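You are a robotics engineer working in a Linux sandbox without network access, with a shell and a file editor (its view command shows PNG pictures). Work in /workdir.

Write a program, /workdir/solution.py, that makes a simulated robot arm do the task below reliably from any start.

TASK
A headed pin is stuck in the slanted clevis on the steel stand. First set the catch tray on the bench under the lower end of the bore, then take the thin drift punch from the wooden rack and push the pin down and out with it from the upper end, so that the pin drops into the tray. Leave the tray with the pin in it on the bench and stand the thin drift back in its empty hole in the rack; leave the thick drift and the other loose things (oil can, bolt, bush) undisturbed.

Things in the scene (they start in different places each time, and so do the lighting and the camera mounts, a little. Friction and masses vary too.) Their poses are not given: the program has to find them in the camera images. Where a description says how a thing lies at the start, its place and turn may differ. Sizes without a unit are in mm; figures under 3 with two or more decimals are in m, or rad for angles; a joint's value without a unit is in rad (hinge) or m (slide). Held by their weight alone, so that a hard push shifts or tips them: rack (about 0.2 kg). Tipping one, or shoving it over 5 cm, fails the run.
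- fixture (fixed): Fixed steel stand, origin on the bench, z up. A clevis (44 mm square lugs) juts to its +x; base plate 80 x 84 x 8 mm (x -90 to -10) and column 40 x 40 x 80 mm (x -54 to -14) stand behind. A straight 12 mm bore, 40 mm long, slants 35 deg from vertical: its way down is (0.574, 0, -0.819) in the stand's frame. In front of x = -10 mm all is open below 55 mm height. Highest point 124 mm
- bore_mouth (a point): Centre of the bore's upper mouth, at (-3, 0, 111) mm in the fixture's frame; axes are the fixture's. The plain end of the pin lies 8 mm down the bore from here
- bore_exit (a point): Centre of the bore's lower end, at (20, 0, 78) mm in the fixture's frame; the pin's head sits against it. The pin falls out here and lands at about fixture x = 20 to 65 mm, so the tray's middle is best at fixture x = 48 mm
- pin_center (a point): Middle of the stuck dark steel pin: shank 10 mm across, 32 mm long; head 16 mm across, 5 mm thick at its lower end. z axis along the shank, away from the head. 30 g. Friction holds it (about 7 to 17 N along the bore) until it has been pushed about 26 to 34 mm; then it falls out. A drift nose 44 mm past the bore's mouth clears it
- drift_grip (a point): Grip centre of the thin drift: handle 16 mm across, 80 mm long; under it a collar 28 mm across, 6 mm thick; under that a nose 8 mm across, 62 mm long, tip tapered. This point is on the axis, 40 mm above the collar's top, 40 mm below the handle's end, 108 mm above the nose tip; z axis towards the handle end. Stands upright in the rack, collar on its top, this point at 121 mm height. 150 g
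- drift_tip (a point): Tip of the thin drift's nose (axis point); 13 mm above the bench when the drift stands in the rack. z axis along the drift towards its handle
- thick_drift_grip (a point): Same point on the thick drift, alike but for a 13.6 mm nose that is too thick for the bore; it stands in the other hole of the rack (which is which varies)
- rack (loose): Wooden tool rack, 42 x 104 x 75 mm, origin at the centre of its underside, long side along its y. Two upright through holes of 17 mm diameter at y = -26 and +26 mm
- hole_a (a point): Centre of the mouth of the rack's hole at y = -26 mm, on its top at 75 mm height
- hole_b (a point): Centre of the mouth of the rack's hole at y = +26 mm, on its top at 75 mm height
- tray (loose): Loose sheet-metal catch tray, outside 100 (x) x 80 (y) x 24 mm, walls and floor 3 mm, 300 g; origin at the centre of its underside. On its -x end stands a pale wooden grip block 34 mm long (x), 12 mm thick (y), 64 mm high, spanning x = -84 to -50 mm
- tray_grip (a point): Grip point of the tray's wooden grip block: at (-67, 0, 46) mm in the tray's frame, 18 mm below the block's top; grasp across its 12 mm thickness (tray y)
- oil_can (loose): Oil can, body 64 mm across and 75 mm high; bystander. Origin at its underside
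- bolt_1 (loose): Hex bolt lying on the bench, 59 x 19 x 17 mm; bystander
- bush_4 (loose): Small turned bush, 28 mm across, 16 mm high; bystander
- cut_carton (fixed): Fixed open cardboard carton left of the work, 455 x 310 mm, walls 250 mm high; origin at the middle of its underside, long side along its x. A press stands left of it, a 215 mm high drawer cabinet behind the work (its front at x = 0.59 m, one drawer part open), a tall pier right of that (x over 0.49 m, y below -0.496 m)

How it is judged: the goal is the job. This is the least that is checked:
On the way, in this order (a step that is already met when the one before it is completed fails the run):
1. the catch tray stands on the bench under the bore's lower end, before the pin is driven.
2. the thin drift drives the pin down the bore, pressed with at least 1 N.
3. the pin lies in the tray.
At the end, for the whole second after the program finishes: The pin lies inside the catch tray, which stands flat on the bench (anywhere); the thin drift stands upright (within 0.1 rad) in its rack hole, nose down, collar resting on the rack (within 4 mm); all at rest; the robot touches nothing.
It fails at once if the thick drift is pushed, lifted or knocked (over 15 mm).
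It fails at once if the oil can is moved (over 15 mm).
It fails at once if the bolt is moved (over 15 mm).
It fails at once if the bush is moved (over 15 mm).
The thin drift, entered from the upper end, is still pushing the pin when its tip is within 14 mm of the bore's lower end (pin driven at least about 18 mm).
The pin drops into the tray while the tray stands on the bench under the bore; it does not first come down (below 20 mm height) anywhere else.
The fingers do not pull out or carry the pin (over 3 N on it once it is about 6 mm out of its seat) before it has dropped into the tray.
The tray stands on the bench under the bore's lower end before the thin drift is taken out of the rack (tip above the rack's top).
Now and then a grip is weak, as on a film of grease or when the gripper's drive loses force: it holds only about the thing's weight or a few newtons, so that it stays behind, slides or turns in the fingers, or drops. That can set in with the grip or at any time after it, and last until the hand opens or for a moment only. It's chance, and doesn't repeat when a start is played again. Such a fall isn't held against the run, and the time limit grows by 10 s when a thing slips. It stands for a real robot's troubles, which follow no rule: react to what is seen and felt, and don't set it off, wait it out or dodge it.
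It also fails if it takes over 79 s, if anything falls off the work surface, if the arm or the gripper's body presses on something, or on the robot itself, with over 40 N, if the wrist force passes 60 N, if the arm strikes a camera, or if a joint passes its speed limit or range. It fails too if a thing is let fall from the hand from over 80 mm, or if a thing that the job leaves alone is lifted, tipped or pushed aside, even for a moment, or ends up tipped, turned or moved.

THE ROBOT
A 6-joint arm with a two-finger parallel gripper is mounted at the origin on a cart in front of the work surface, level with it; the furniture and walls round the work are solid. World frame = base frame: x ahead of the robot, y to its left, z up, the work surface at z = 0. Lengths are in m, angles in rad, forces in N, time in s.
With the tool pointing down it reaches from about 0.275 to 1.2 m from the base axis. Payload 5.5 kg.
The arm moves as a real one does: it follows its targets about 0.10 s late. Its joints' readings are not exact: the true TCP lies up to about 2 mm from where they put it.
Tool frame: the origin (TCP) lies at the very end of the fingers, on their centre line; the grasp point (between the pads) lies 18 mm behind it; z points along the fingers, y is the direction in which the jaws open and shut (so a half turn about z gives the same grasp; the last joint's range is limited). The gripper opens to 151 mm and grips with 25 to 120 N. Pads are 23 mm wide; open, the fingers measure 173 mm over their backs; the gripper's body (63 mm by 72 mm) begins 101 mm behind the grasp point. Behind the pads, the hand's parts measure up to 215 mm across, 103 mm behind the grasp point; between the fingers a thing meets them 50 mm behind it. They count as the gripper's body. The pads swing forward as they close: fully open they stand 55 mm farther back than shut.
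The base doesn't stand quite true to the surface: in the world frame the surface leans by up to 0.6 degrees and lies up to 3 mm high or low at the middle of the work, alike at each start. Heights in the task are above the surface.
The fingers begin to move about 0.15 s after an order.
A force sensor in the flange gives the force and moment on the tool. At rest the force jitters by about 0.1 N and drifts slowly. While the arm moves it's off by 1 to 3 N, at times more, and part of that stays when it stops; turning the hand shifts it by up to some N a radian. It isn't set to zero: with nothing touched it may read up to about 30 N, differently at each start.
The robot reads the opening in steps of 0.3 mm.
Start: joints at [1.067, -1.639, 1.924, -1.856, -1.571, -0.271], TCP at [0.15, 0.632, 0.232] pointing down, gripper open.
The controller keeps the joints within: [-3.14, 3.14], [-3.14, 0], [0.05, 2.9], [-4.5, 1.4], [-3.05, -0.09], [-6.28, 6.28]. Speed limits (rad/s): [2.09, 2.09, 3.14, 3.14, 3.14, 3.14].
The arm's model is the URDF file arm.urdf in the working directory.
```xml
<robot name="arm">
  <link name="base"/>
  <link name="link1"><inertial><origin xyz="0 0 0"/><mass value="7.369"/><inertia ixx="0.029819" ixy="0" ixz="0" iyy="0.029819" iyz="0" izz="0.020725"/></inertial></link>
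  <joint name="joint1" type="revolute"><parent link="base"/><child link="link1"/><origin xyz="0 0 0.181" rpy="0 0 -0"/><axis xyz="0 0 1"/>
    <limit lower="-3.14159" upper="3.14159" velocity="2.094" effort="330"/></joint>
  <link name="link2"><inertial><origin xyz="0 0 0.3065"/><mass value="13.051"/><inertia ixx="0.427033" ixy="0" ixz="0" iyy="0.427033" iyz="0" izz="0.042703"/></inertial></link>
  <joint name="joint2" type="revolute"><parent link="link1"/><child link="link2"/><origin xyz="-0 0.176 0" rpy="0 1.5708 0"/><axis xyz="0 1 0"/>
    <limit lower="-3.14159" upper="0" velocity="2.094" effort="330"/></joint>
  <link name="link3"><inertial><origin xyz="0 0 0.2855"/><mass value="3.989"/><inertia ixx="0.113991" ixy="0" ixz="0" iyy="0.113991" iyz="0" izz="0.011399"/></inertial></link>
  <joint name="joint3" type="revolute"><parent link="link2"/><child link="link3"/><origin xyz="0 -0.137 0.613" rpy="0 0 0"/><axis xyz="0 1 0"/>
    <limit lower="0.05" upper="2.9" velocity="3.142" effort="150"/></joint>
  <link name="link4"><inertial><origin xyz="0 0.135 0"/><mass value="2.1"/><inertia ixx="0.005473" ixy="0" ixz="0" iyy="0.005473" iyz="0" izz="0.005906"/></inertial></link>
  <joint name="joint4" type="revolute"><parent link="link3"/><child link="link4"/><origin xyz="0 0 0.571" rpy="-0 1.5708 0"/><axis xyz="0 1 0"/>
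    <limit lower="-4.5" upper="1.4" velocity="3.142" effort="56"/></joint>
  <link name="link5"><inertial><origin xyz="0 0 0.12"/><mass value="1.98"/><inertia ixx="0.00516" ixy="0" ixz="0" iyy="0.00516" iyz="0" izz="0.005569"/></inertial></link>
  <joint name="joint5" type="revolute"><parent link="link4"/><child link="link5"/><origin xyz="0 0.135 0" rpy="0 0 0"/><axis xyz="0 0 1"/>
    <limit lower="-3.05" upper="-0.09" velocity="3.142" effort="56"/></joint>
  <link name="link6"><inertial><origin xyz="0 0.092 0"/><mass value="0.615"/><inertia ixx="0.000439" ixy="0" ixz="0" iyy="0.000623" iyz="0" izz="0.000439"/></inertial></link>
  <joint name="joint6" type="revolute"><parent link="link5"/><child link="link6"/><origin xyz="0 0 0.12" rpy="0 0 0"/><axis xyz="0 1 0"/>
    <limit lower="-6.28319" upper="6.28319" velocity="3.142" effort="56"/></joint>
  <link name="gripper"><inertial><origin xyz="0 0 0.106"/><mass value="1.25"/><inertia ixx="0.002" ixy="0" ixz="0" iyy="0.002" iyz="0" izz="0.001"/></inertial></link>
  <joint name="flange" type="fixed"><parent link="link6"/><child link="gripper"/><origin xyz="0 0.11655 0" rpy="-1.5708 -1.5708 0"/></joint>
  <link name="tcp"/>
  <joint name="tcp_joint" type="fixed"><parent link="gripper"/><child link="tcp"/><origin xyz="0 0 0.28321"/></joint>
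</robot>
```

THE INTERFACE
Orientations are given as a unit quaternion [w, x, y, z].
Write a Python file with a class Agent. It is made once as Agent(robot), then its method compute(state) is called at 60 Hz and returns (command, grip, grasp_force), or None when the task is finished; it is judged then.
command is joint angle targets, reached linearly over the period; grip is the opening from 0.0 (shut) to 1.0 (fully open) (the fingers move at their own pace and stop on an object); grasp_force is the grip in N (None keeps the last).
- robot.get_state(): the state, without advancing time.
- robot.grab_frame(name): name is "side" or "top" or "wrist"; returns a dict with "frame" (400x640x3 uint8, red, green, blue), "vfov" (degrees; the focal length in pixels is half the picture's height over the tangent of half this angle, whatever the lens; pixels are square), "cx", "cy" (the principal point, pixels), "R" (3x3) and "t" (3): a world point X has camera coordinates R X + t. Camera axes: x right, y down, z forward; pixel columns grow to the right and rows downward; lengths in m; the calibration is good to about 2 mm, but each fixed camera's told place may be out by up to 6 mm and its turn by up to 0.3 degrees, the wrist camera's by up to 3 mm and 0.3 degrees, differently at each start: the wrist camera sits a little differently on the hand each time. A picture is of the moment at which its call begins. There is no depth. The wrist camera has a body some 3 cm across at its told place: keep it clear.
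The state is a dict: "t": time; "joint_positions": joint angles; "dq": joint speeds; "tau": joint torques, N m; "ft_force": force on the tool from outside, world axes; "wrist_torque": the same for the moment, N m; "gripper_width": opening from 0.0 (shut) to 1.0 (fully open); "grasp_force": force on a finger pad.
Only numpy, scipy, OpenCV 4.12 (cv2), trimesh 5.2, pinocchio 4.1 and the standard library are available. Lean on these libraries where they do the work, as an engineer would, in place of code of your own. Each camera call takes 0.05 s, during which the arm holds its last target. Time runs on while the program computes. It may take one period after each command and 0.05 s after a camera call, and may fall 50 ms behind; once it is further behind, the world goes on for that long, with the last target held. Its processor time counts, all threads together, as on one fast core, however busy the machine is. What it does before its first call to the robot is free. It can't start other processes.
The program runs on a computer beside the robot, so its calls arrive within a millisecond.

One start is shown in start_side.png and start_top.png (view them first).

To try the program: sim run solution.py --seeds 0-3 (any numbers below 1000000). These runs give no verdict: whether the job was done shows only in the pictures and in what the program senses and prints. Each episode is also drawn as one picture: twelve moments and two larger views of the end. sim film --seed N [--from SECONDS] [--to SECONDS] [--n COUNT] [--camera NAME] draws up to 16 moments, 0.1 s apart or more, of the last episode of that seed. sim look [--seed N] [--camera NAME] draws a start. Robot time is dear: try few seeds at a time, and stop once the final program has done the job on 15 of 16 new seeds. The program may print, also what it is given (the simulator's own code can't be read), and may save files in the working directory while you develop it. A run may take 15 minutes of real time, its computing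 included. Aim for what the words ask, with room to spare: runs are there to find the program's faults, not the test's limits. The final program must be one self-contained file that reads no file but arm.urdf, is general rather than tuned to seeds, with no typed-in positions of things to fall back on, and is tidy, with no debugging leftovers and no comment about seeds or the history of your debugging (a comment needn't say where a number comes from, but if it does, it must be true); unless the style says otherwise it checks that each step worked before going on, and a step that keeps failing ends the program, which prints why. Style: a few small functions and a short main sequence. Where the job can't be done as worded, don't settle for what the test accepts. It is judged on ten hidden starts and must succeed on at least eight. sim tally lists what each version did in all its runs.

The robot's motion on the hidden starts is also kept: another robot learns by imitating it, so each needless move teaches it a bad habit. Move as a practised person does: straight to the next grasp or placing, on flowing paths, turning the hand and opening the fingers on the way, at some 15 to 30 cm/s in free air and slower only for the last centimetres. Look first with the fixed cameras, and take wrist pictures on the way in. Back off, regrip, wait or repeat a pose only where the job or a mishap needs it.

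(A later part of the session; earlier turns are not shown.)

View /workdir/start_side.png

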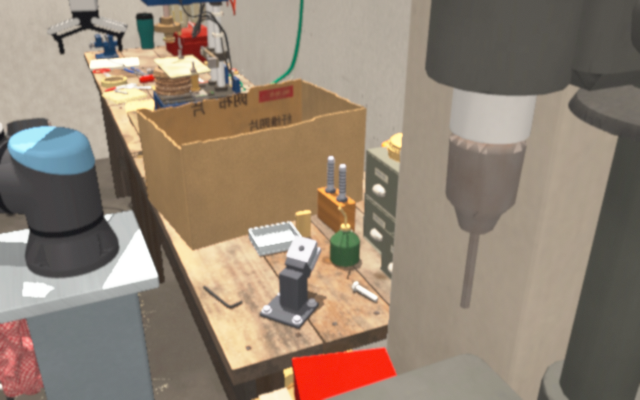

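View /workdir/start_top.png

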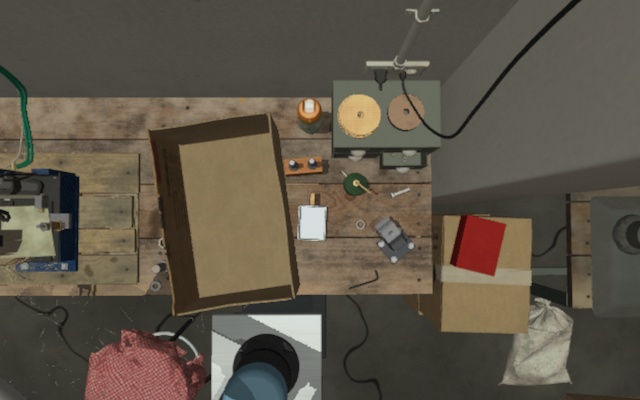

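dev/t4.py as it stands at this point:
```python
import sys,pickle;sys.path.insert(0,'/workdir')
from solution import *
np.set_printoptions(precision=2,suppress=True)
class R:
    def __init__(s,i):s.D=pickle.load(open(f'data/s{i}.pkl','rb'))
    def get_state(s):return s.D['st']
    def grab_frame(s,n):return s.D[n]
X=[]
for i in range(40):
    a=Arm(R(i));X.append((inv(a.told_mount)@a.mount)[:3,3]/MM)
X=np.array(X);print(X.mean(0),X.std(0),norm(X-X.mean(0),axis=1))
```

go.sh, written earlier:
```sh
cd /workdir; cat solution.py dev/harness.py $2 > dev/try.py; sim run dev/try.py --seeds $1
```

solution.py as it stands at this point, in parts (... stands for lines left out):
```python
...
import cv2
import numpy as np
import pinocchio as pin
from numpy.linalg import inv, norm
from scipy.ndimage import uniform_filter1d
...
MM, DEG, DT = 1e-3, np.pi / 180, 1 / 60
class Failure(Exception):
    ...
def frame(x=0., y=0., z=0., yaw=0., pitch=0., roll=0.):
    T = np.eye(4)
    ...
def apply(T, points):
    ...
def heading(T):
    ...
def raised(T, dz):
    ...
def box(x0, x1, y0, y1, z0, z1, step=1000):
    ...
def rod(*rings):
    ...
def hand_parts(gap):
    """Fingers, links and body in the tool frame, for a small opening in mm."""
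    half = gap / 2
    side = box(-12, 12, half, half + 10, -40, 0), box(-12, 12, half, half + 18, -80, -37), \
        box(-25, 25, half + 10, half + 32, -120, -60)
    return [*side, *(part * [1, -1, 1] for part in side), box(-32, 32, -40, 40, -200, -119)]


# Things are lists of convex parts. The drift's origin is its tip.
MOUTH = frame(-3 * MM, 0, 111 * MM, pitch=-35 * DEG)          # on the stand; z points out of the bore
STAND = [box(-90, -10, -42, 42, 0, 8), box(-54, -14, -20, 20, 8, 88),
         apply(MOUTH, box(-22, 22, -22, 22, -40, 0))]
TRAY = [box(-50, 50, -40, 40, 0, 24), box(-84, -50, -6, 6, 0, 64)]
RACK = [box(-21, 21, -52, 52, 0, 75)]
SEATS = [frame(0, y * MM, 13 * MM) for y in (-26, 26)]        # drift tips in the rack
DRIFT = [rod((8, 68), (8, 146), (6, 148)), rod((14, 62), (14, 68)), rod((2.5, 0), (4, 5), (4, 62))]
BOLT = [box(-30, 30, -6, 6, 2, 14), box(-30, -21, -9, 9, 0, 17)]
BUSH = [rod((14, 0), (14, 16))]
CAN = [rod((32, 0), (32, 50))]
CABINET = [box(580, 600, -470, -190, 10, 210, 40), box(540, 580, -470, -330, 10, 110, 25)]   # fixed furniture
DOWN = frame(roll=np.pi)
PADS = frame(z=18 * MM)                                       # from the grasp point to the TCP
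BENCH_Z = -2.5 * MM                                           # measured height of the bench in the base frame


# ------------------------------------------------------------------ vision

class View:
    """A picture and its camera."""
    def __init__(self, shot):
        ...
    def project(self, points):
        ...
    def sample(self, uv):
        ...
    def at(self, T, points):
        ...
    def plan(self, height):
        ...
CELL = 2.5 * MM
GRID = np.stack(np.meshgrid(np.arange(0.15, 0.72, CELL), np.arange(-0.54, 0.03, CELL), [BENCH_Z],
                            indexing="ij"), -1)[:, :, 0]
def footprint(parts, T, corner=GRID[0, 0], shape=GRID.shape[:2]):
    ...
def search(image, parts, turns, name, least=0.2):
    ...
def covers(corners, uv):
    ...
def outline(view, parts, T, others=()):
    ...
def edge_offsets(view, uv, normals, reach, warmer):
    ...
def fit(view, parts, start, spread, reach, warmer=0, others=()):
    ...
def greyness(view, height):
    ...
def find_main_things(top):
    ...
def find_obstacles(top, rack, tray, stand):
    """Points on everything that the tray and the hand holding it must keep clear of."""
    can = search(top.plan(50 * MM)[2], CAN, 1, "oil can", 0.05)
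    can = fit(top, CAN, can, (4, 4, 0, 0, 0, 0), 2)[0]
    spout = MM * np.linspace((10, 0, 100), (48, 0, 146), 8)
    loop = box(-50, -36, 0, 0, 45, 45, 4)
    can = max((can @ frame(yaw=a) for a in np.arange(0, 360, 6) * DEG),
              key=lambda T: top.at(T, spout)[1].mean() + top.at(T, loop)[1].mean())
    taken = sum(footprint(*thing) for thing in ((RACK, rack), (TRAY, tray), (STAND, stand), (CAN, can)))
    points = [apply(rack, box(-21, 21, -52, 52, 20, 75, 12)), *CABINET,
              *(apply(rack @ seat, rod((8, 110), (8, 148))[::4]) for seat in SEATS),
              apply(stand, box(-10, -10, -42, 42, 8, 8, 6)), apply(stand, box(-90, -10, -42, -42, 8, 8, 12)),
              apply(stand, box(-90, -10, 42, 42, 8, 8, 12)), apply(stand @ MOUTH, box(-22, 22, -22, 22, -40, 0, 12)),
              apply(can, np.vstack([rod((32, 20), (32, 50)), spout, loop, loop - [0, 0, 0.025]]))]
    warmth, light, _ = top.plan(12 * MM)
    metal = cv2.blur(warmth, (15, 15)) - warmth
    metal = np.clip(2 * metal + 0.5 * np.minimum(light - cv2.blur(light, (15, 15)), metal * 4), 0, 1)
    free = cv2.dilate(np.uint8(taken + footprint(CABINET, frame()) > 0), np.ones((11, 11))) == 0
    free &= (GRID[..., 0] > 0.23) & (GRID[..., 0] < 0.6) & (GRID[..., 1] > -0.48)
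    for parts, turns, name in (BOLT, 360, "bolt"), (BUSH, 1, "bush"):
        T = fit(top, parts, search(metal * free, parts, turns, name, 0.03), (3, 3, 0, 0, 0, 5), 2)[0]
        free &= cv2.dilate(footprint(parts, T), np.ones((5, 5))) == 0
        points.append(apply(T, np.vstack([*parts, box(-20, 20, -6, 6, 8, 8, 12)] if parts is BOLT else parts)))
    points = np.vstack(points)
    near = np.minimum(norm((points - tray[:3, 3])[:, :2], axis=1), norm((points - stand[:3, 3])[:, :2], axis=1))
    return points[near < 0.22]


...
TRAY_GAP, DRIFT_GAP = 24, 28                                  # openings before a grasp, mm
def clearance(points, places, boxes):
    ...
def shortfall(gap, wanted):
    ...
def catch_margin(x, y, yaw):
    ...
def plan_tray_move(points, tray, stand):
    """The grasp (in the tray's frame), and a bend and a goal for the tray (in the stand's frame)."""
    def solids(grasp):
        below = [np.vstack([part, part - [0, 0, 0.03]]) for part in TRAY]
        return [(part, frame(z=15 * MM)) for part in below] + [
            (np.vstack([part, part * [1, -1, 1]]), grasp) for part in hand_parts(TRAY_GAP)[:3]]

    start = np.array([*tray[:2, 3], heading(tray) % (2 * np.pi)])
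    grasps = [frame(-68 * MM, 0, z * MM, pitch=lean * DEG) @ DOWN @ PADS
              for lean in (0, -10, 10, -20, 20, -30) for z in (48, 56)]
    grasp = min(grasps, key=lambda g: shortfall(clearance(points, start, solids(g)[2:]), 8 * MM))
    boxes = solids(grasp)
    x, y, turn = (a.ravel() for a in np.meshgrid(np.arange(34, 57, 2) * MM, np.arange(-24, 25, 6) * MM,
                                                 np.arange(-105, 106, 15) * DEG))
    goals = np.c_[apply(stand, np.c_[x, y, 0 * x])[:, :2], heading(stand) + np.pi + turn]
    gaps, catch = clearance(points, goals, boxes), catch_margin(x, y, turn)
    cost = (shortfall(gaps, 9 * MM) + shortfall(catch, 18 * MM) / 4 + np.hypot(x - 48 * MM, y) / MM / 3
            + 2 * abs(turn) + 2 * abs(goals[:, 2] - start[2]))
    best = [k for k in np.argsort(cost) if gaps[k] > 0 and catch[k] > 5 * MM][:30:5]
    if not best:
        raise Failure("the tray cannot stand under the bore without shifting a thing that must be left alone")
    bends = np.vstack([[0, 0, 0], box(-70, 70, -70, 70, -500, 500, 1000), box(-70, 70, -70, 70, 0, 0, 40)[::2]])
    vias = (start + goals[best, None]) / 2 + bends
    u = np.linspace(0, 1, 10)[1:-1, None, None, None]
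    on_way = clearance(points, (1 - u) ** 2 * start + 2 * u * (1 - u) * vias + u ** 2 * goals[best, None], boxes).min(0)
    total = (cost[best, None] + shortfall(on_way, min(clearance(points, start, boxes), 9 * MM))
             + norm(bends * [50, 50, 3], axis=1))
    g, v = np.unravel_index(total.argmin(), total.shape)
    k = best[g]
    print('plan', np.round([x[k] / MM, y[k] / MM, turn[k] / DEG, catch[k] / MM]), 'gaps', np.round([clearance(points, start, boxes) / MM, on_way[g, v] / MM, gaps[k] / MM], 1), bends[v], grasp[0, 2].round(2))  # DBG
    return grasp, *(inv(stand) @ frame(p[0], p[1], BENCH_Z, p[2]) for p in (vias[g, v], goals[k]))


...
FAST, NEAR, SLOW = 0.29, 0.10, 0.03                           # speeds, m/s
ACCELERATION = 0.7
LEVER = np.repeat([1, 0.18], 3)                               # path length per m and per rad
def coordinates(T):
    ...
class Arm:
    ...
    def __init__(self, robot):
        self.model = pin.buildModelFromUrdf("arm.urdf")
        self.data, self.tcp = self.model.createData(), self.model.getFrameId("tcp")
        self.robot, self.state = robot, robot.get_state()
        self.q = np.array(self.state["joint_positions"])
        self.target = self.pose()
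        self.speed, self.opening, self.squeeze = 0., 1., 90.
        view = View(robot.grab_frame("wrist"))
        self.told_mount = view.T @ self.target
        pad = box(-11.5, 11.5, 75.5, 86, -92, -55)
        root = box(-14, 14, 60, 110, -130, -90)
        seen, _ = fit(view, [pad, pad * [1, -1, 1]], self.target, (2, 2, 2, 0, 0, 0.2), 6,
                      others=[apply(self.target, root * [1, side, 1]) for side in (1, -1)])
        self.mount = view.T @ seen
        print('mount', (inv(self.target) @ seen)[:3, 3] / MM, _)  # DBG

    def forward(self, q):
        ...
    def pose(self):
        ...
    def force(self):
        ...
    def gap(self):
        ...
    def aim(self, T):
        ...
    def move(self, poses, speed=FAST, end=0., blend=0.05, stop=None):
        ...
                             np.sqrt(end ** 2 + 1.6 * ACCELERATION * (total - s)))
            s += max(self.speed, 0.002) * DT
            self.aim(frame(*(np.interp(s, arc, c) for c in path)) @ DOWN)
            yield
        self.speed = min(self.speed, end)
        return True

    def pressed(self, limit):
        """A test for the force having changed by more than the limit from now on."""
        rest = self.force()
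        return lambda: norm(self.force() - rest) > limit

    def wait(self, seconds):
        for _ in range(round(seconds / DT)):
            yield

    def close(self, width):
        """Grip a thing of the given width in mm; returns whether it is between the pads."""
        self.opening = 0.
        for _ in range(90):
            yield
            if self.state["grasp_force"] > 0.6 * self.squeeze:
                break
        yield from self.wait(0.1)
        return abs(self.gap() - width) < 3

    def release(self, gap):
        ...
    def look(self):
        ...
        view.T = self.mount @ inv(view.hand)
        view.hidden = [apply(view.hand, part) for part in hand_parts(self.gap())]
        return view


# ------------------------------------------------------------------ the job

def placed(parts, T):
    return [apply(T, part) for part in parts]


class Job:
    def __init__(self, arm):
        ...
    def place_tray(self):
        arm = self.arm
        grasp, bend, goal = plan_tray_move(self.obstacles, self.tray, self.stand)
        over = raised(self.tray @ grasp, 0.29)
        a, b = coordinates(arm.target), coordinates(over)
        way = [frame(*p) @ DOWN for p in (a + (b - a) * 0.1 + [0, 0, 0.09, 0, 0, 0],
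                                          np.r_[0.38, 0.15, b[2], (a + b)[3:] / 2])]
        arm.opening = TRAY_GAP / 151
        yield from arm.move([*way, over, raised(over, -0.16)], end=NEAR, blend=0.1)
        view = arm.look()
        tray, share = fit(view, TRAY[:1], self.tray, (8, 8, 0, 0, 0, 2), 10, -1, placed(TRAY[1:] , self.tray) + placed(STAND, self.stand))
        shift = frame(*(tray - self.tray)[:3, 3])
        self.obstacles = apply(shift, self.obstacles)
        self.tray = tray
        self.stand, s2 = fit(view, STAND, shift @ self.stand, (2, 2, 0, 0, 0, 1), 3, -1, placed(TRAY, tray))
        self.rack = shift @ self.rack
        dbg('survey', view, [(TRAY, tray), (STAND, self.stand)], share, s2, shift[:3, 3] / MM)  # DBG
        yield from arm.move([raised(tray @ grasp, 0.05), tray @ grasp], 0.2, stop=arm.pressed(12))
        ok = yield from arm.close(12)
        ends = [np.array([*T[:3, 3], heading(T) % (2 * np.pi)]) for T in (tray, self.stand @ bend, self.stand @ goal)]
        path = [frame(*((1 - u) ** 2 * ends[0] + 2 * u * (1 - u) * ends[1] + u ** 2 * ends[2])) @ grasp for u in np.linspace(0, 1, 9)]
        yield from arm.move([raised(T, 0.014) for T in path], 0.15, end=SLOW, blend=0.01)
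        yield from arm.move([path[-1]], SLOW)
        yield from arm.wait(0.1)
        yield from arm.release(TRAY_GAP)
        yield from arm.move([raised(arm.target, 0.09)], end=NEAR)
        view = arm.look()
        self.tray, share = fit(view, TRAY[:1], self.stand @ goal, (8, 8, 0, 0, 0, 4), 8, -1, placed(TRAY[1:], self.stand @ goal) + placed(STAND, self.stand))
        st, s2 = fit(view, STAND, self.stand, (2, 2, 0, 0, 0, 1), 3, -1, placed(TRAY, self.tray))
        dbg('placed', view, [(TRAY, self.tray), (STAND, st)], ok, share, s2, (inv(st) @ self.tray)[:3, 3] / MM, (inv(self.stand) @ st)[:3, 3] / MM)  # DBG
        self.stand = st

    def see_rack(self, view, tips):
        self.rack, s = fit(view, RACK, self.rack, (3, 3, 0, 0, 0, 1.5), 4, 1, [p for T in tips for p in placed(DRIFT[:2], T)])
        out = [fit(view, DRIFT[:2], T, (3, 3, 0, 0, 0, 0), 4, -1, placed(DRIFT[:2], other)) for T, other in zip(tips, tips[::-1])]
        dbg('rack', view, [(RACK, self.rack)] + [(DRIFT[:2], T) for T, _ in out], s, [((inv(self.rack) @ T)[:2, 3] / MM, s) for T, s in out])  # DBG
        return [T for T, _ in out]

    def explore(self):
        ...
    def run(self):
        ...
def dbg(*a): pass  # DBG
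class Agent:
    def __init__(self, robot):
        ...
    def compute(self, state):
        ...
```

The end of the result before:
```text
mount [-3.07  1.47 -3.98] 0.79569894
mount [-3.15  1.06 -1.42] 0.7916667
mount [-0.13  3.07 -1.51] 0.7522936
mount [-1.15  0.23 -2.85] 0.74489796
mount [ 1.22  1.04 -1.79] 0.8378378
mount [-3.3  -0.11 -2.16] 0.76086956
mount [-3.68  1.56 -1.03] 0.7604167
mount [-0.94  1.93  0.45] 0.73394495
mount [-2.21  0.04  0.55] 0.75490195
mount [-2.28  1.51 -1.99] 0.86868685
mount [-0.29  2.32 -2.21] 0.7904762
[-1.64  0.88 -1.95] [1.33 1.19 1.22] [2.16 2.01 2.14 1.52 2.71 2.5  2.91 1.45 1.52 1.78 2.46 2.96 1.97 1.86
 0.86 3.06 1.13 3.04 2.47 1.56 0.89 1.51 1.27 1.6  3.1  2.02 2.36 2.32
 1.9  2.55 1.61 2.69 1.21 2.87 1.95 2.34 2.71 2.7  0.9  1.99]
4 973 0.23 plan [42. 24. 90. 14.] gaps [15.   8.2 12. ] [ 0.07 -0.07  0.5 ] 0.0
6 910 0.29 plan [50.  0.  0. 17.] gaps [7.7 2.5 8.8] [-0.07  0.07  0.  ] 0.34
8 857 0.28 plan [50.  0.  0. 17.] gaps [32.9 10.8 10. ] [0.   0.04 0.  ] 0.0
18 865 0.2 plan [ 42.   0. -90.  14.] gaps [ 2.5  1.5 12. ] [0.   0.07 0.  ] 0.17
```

```bash
cd /workdir; python3 dev/t4.py | sed -n 4p; sed -i 's/+ np.hypot(x - 48 \* MM, y) \/ MM \/ 3/+ (np.hypot(x - 48 * MM, y) \/ (5 * MM)) ** 2/' solution.py; bash dev/go.sh 3
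```

```text
mount [-1.27  1.09 -3.41] 0.82653064
seed 3: ran (25.43 s, 0.27 s of it while the program computed)
  peaks (forces smoothed over 0.04 s; joint_speed as a share of its limit): {'wrist_N': 22.45, 'joint_speed': 0.36}
  printed:
    mount [-1.31  1.18 -3.59] 0.8061224
    plan [50.  0.  0. 17.] gaps [34.9  9.7 10. ] [0. 0. 0.] 0.0
    6.05 survey 0.9728176 0.63554686 [-1.06  6.24  0.  ]
    10.87 placed False 0.9780584 0.6891422 [53.26  2.46  0.  ] [-2.64 -2.29  0.  ]
    12.37 rack 0.90946436 [(array([  0.22, -25.85]), 0.7584183), (array([-0.82, 26.54]), 0.87234044)]
    13.47 rack 0.96440434 [(array([  0.21, -25.59]), 0.7881382), (array([-0.43, 27.3 ]), 0.0)]
    False 13.8833
    13.88 rack 0.9529412 [(array([  0.32, -25.79]), 0.974359), (array([-0.43, 27.21]), 0.0)]
    14.40 rack 0.8641171 [(array([  0.19, -25.3 ]), 0.975), (array([-0.43, 27.11]), 0.0)]
    15.12 rack 0.87415475 [(array([  0.12, -21.87]), 0.9756098), (array([-0.45, 27.12]), 0.0)]
    16.18 rack 0.8951874 [(array([  0.26, -28.54]), 0.95), (array([-0.48, 27.25]), 0.0)]
    16.90 rack 0.925823 [(array([  0.18, -25.42]), 0.9756098), (array([-0.48, 27.06]), 0.0)]
    18.40 rack 0.90641904 [(array([ -0.8 , -28.21]), 0.7657923), (array([-0.42, 26.23]), 0.7356322)]
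    19.50 rack 0.95395404 [(array([  0.36, -26.32]), 0.73453796), (array([-0.29, 25.99]), 0.80991733)]
    False 19.9167
    19.92 rack 0.9470795 [(array([  0.55, -26.34]), 0.66334206), (array([-0.24, 25.88]), 1.0)]
    20.43 rack 0.9068863 [(array([  0.42, -26.33]), 0.7003772), (array([-0.29, 26.4 ]), 0.9756098)]
    21.15 rack 0.90825355 [(array([  0.37, -26.28]), 0.6941613), (array([-0.31, 28.06]), 0.95238096)]
    22.22 rack 0.88834447 [(array([  0.38, -26.41]), 0.7158328), (array([ 0.01, 24.14]), 0.96666664)]
    22.93 rack 0.92826986 [(array([  0.36, -26.38]), 0.70377254), (array([-0.26, 26.49]), 0.9756098)]
    24.08 rack 0.8847606 [(array([  0.55, -26.49]), 0.75349396), (array([-0.14, 25.86]), 0.71910113)]
    log 1721
seed 3 drawn, picture: /workdir/pics/film_42_3.png
1 run
```

```bash
cd /workdir; python3 dev/show.py 1721 6 25
```

View /workdir/pics/a.png

View /workdir/pics/b.png

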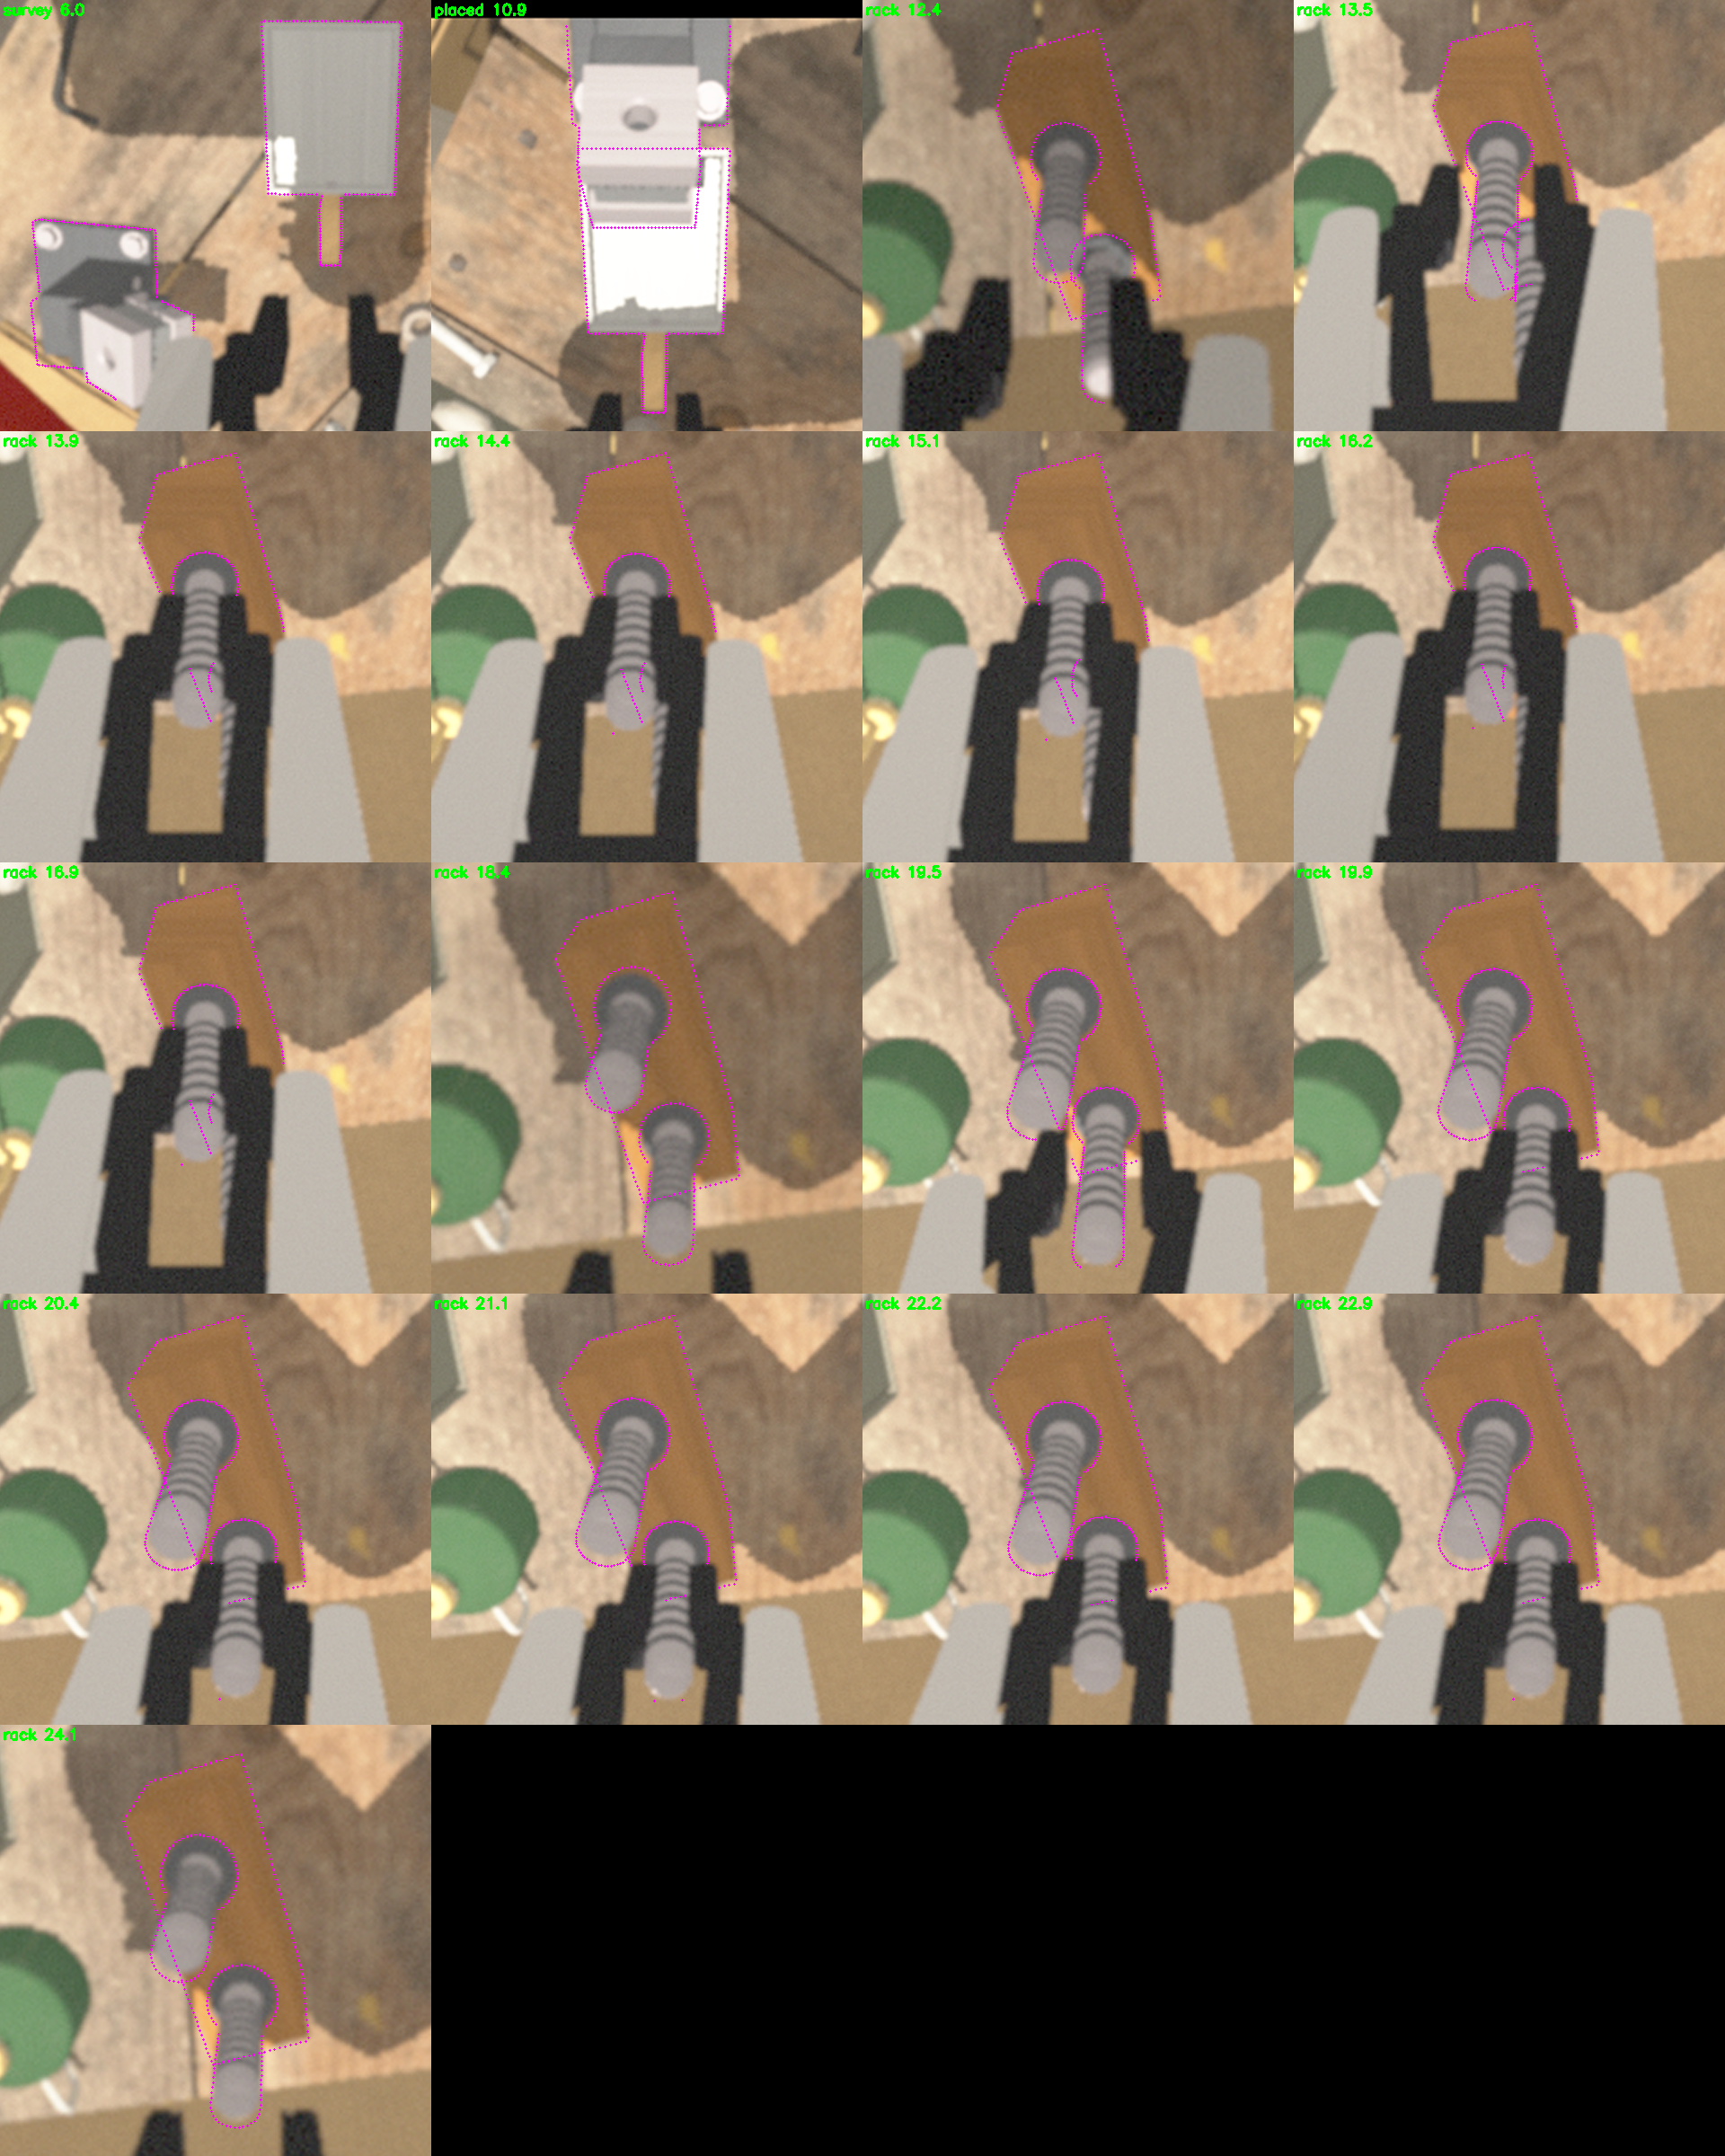

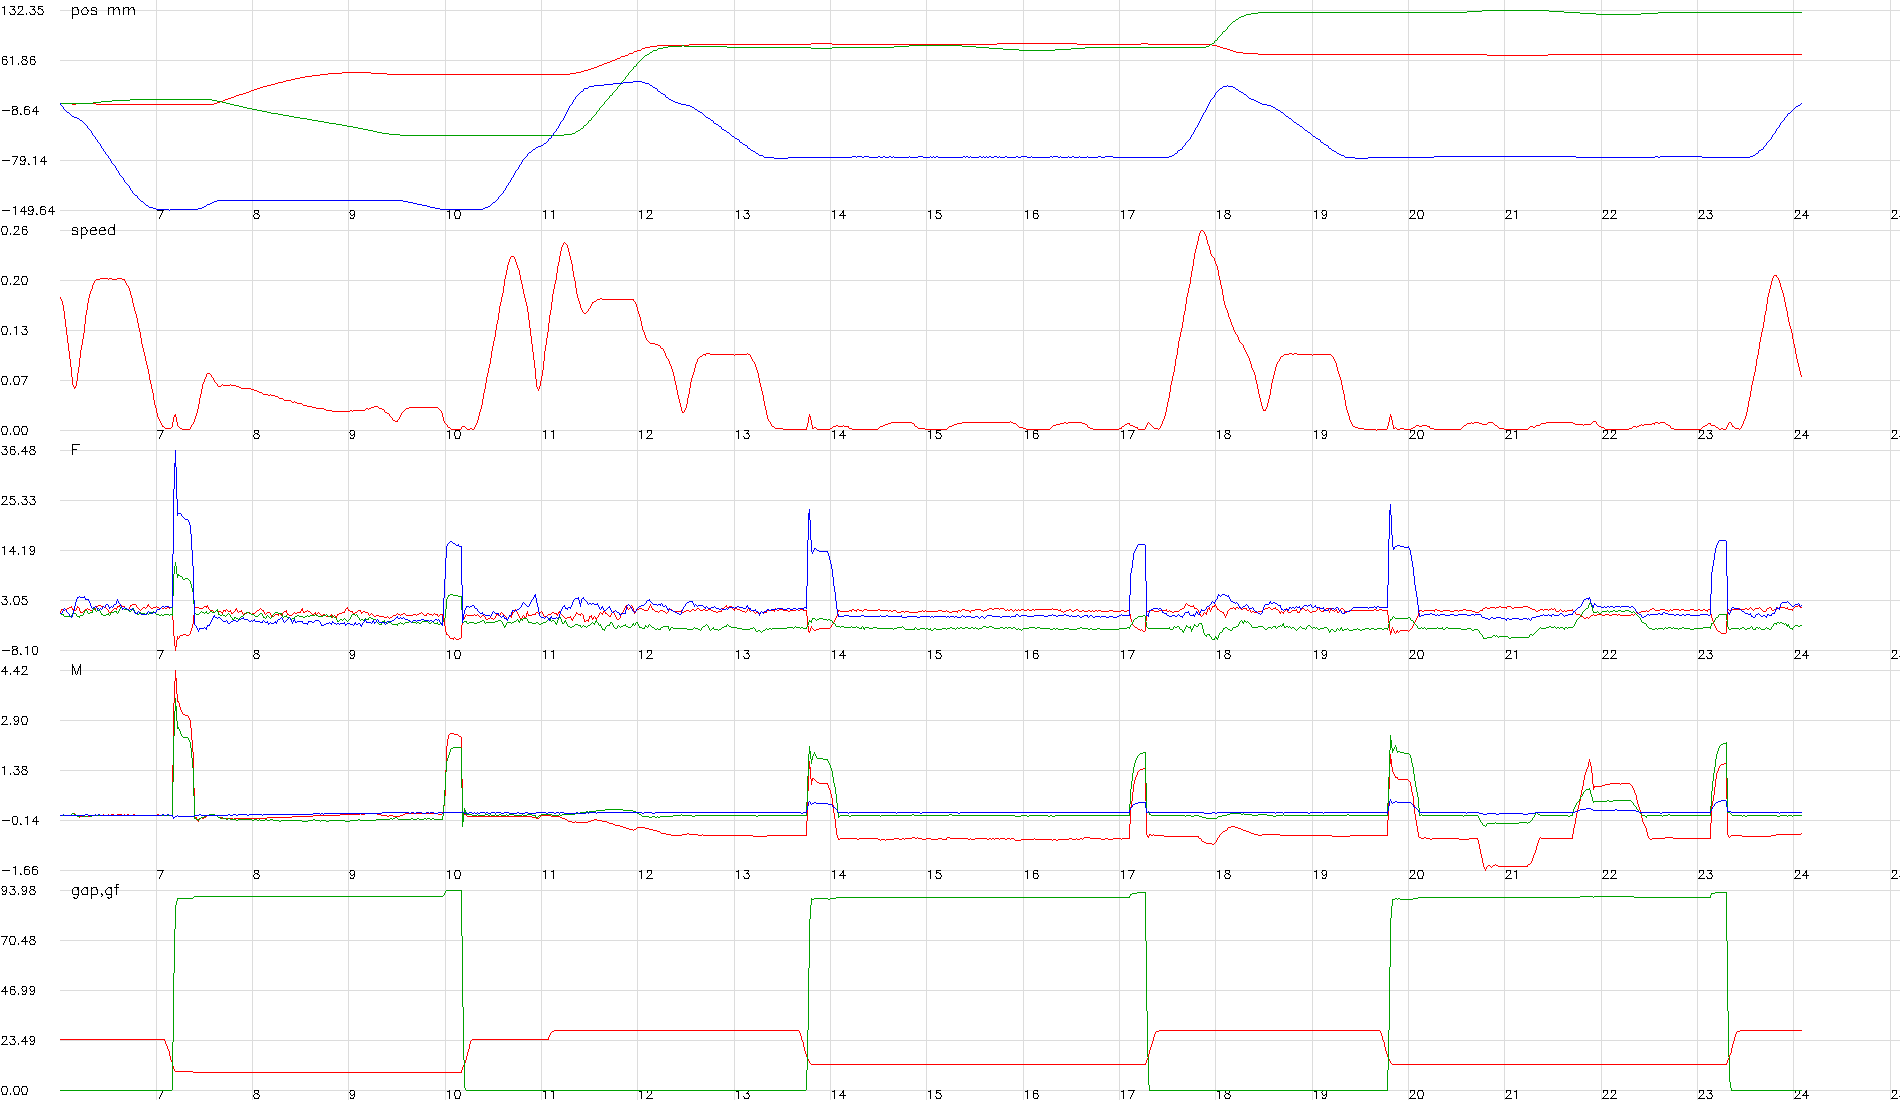

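```bash
cd /workdir; python3 - <<'E'
s=open('solution.py').read()
s=s.replace("box(-11.5, 11.5, 75.5, 86, -92, -55)","box(-10, 10, 75.5, 86, -94, -57)")
s=s.replace("BENCH_Z = -2.5","BENCH_Z = -3.0")
s=s.replace("The drift's origin is its tip.","The drift's origin is its grip point.")
s=s.replace("SEATS = [frame(0, y * MM, 13 * MM) for y in (-26, 26)]        # drift tips in the rack","SEATS = [frame(0, y * MM, 121 * MM) for y in (-26, 26)]       # the drifts in the rack")
s=s.replace("DRIFT = [rod((8, 68), (8, 146), (6, 148)), rod((14, 62), (14, 68)), rod((2.5, 0), (4, 5), (4, 62))]",
"DRIFT = [rod((8, -40), (8, 36), (5.5, 40)), rod((14, -46), (14, -40)), rod((2.5, -108), (4, -103), (4, -46))]\nTIP = np.array([0, 0, -108 * MM])")
s=s.replace("rod((8, 110), (8, 148))[::4]","rod((8, 0), (8, 40))[::4]")
s=s.replace("TRAY = [box(-50","FACE, BORE = [box(-22, 22, -22, 22, 0, 0)], [rod((6, 0))]          # in the mouth's frame\nTRAY = [box(-50")
s=s.replace("0., 1., 90.","0., 1., 60.").replace("return abs(self.gap() - width) < 3","return width - 5 < self.gap() < width + 2")
s=s.replace("        print('mount', (inv(self.target) @ seen)[:3, 3] / MM, _)  # DBG\n","")
s=s.replace('''    def pressed(self, limit):
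        """A test for the force having changed by more than the limit from now on."""
        rest = self.force()
        return lambda: norm(self.force() - rest) > limit
''','''    def pressed(self, limit, sense="ft_force"):
        """A test for the force (or moment) having changed by more than the limit from now on."""
        rest = np.array(self.state[sense])
        return lambda: norm(self.state[sense] - rest) > limit
''')
a=s.index("    def see_rack");b=s.index("def dbg(")
s=s[:a]+'''    def see_rack(self, view, drifts):
        """Refit the rack with drifts standing in it as given; returns their refitted poses."""
        self.rack, s = fit(view, RACK, self.rack, (3, 3, 0, 0, 0, 1.5), 4, 1, [p for T in drifts for p in placed(DRIFT[:2], T)])
        out = [fit(view, DRIFT[1:2], T, (2, 2, 0, 0, 0, 0), 4, -1, [apply(D, DRIFT[0]) for D in drifts]) for T in drifts]
        dbg('rack', view, [(RACK, self.rack)] + [(DRIFT[:2], T) for T, _ in out], s, [((inv(self.rack) @ T)[:2, 3] / MM, round(float(s), 2)) for T, s in out])  # DBG
        return [T for T, _ in out]

    def see_held(self, view):
        """Refit the drift's pose in the hand; returns how far its tip has shifted."""
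        guess = view.hand @ self.held
        T, share = fit(view, DRIFT, guess, (0.2, 1.5, 5, 2, 0.1, 0), 4)
        dbg('held', view, [(DRIFT, T)], share, (inv(guess) @ T)[:3, 3] / MM, (apply(inv(guess) @ T, TIP) - TIP) / MM)  # DBG

    def grip_drift(self, hole):
        arm = self.arm
        arm.opening = DRIFT_GAP / 151
        grasp = frame(*(self.rack @ SEATS[hole])[:3, 3]) @ DRIFT_GRASP
        yield from arm.move([raised(arm.target, 0.185 - arm.target[2, 3]), raised(grasp, 0.1), raised(grasp, 0.07)], end=NEAR, blend=0.04)
        drift = self.see_rack(arm.look(), [self.rack @ seat for seat in SEATS])[hole]
        yield from arm.move([raised(frame(*drift[:3, 3]) @ DRIFT_GRASP, 0.05), frame(*drift[:3, 3]) @ DRIFT_GRASP], 0.15, stop=arm.pressed(10))
        self.held = inv(DRIFT_GRASP)
        return (yield from arm.close(16))

    def feel_play(self, hole):
        """Slide the gripped drift along the rack: the thin nose has 4.5 mm of play, the thick one 1.7 mm."""
        arm, grasp = self.arm, self.arm.target
        yield from arm.move([raised(grasp, 1.5 * MM)], SLOW)
        yield from arm.wait(0.15)
        aside = frame(*apply(self.rack @ SEATS[hole], np.array([0, 3.4 * MM, 1.5 * MM]))) @ DRIFT_GRASP
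        touched = arm.pressed(0.25, "wrist_torque")
        free = yield from arm.move([aside], 0.008, stop=touched)
        yield from arm.wait(0.15)
        free = free and not touched()
        drifts = [self.rack @ seat for seat in SEATS]
        drifts[hole] = arm.pose() @ self.held
        offset = (inv(self.rack @ SEATS[hole]) @ drifts[hole])
        drift = self.see_rack(arm.look(), drifts)[hole]
        play = (inv(self.rack @ SEATS[hole]) @ drift)[1, 3]
        dbg('play', None, None, hole, free, play / MM, offset[:3, 3] / MM)  # DBG
        if free and play > 2.6 * MM:
            return "thin"
        yield from arm.move([raised(grasp, 1.5 * MM), raised(grasp, 0.3 * MM)], 0.015, blend=0)
        return "unclear" if free else "thick"

    def take_thin_drift(self):
        arm, hole = self.arm, 0
        for _ in range(5):
            kind = (yield from self.grip_drift(hole)) and (yield from self.feel_play(hole))
            if kind == "thin":
                self.hole = hole
                yield from arm.move([self.over_hole(0.006), self.over_hole(0.045)], 0.15, end=NEAR, blend=0.005)
                self.see_held(arm.look())
                return
            yield from arm.release(DRIFT_GAP)
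            if kind == "thick":
                hole = 1 - hole
        raise Failure("neither drift has the play of the thin one")

    def over_hole(self, height):
        return frame(*(self.rack @ SEATS[self.hole])[:3, 3] + [0, 0, height]) @ inv(self.held)

    def in_bore(self, depth):
        return self.stand @ MOUTH @ frame(z=-TIP[2] - depth) @ inv(self.held)

    def see_bore(self, view):
        drift = placed(DRIFT, view.hand @ self.held)
        mouth, s1 = fit(view, FACE, self.stand @ MOUTH, (3, 3, 0, 0, 0, 1), 5, 0, drift)
        m2, s2 = fit(view, BORE, mouth, (1, 1, 0, 0, 0, 0), 2, 0, drift)
        dbg('bore', view, [(FACE, mouth), (BORE, m2), (DRIFT, view.hand @ self.held)], s1, s2, (inv(self.stand @ MOUTH) @ mouth)[:3, 3] / MM, (inv(mouth) @ m2)[:3, 3] / MM)  # DBG
        self.stand = mouth @ inv(MOUTH)

    def drive_pin(self):
        arm = self.arm
        yield from arm.move([self.over_hole(0.18), self.in_bore(-0.09), self.in_bore(-0.035)], end=NEAR)
        view = arm.look()
        self.see_held(view)
        self.see_bore(view)
        yield from arm.move([self.in_bore(-0.02), self.in_bore(-0.006)], NEAR, end=0.015, blend=0.005)
        jam = arm.pressed(30)
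        ok = yield from arm.move([self.in_bore(0.006)], 0.015, end=0.015, stop=arm.pressed(8))
        ok2 = yield from arm.move([self.in_bore(0.046)], 0.025, stop=jam)
        dbg('pushed', None, None, ok, ok2)  # DBG
        self.see_held(arm.look())
        yield from arm.move([self.in_bore(-0.01)], NEAR, end=NEAR)

    def return_drift(self):
        arm = self.arm
        yield from arm.move([self.in_bore(-0.07), self.over_hole(0.18), self.over_hole(0.09)], end=NEAR)
        view = arm.look()
        self.see_held(view)
        dbg('tray', view, [(TRAY, self.tray)])  # DBG
        self.see_rack(view, [self.rack @ SEATS[1 - self.hole], view.hand @ self.held])
        yield from arm.move([self.over_hole(0.075), self.over_hole(0.05)], 0.05, end=0.05, blend=0.005, stop=arm.pressed(6))
        yield from arm.move([self.over_hole(0.006)], NEAR, end=0.015, stop=arm.pressed(6))
        ok = yield from arm.move([self.over_hole(-0.004)], 0.015, stop=arm.pressed(3))
        dbg('seat', None, None, ok, (inv(self.over_hole(0)) @ arm.target)[:3, 3] / MM)  # DBG
        yield from arm.release(DRIFT_GAP)
        yield from arm.move([raised(arm.target, 0.09)])
        self.see_rack(arm.look(), [self.rack @ seat for seat in SEATS])

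    def run(self):
        yield from self.place_tray()
        yield from self.take_thin_drift()
        yield from self.drive_pin()
        yield from self.return_drift()


'''+s[b:]
s=s.replace("def placed(parts","DRIFT_GRASP = frame(yaw=-90 * DEG, pitch=10 * DEG) @ DOWN @ PADS   # leans away from the carton\n\n\ndef placed(parts")
s=s.replace('''        yield from arm.move([path[-1]], SLOW)
        yield from arm.wait(0.1)
''','''        yield from arm.move([raised(path[-1], -0.003)], 0.02, stop=arm.pressed(4))
''')
open('solution.py','w').write(s)
E
python3 dev/t4.py | cut -c1-50 | head -1; bash dev/go.sh 1-2
```

```text
[-0.17  0.97 -0.18] [1.32 1.21 1.15] [2.04 2.05 2.
seed 1: ran (24.93 s, 0.23 s of it while the program computed)
  peaks (forces smoothed over 0.04 s; joint_speed as a share of its limit): {'wrist_N': 38.96, 'joint_speed': 0.47}
  printed:
    plan [50.  0.  0. 17.] gaps [31.7  8.9 10. ] [0. 0. 0.] 0.0
    5.45 survey 0.9813707 0.7628155 [ 4.98 -8.42  0.  ]
    9.50 placed True 0.88494986 0.9432373 [52.11 -0.21  0.  ] [-0.59  0.79  0.  ]
    10.63 rack 0.9999756 [(array([  0.16, -25.9 ]), 0.92), (array([-0.24, 24.35]), 1.0)]
    12.42 rack 0.98593026 [(array([ -0.2 , -22.42]), 1.0), (array([-0.11, 26.36]), 0.0)]
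    12.42 play 0 True 3.58 [-0.12  3.44  1.36]
    12.88 held 0.90894544 [ 0.01 -0.07 -0.98] [ 0.01  0.33 -0.98]
    15.20 held 0.97001266 [0.03 0.29 0.15] [ 0.05 -0.46  0.15]
    15.20 bore 0.95020324 1.0 [0.55 0.39 0.  ] [ 0.08 -0.05 -0.  ]
    18.03 pushed True True
    18.03 held 0.6475072 [-0.05  0.11 -1.35] [-0.07  0.16 -1.35]
    20.82 held 0.94827586 [-0.04  0.36 -0.16] [-0.07 -1.07 -0.15]
    20.82 tray
    20.82 rack 1.0 [(array([-1.59, 25.04]), 0.45), (array([ -0.39, -26.51]), 0.82)]
    22.63 seat False [-0.13  0.1  -0.28]
    23.58 rack 0.9978274 [(array([ -0.09, -25.77]), 1.0), (array([-0.45, 25.01]), 1.0)]
    log 1797
seed 2: ran (31.44 s, 0.31 s of it while the program computed)
  peaks (forces smoothed over 0.04 s; joint_speed as a share of its limit): {'wrist_N': 16.55, 'joint_speed': 0.46}
  printed:
    plan [50. 12.  0. 17.] gaps [11.2  9.6 10. ] [-0.04  0.07  0.  ] 0.0
    5.96 survey 0.5823667 0.8325782 [-3.33 -1.23  0.  ]
    10.19 placed True 0.62616825 0.86591107 [58.98 15.51  0.  ] [-2.18  0.44  0.  ]
    11.38 rack 0.975 [(array([ -0.18, -25.83]), 0.97), (array([-0.12, 25.98]), 0.92)]
    13.04 rack 0.9883721 [(array([ -0.31, -24.2 ]), 0.87), (array([-0.22, 26.19]), 0.0)]
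    13.04 play 0 False 1.8 [-0.2   1.89  1.36]
    14.41 rack 0.9909808 [(array([ -0.7 , -25.97]), 0.88), (array([-0.46, 26.65]), 0.9)]
    16.12 rack 0.9907407 [(array([ -0.46, -25.71]), 0.87), (array([-0.86, 26.64]), 0.81)]
    16.12 play 1 True 0.64 [0.01 3.29 1.55]
    17.43 rack 1.0 [(array([ -0.91, -25.84]), 0.91), (array([-1.2 , 26.82]), 0.92)]
    19.16 rack 0.9813084 [(array([ -0.63, -25.91]), 0.85), (array([-0.09, 28.96]), 0.86)]
    19.16 play 1 True 2.96 [-0.13  3.48  1.36]
    19.62 held 1.0 [-0.02  0.28 -0.91] [-0.03  4.1  -0.84]
    21.82 held 0.96428573 [-0.03  0.6   0.16] [-0.06  0.06  0.16]
    21.82 bore 0.90334743 0.94736844 [-0.63 -0.67 -0.  ] [ 1.    0.56 -0.  ]
    24.66 pushed True True
    24.66 held 0.53224814 [0.   0.35 0.6 ] [0.01 0.03 0.6 ]
    27.32 held 1.0 [-0.07  0.69 -0.65] [-0.11  1.59 -0.65]
    27.32 tray
    27.32 rack 0.9800816 [(array([ -0.94, -25.95]), 0.9), (array([ 0.21, 26.78]), 0.94)]
    29.14 seat False [-0.14  0.1  -0.3 ]
    30.09 rack 1.0 [(array([ -1.35, -26.  ]), 0.98), (array([-0.89, 26.53]), 0.92)]
    log 1798
seed 1 drawn, picture: /workdir/pics/film_44_1.png
seed 2 drawn, picture: /workdir/pics/film_44_2.png
2 run
```

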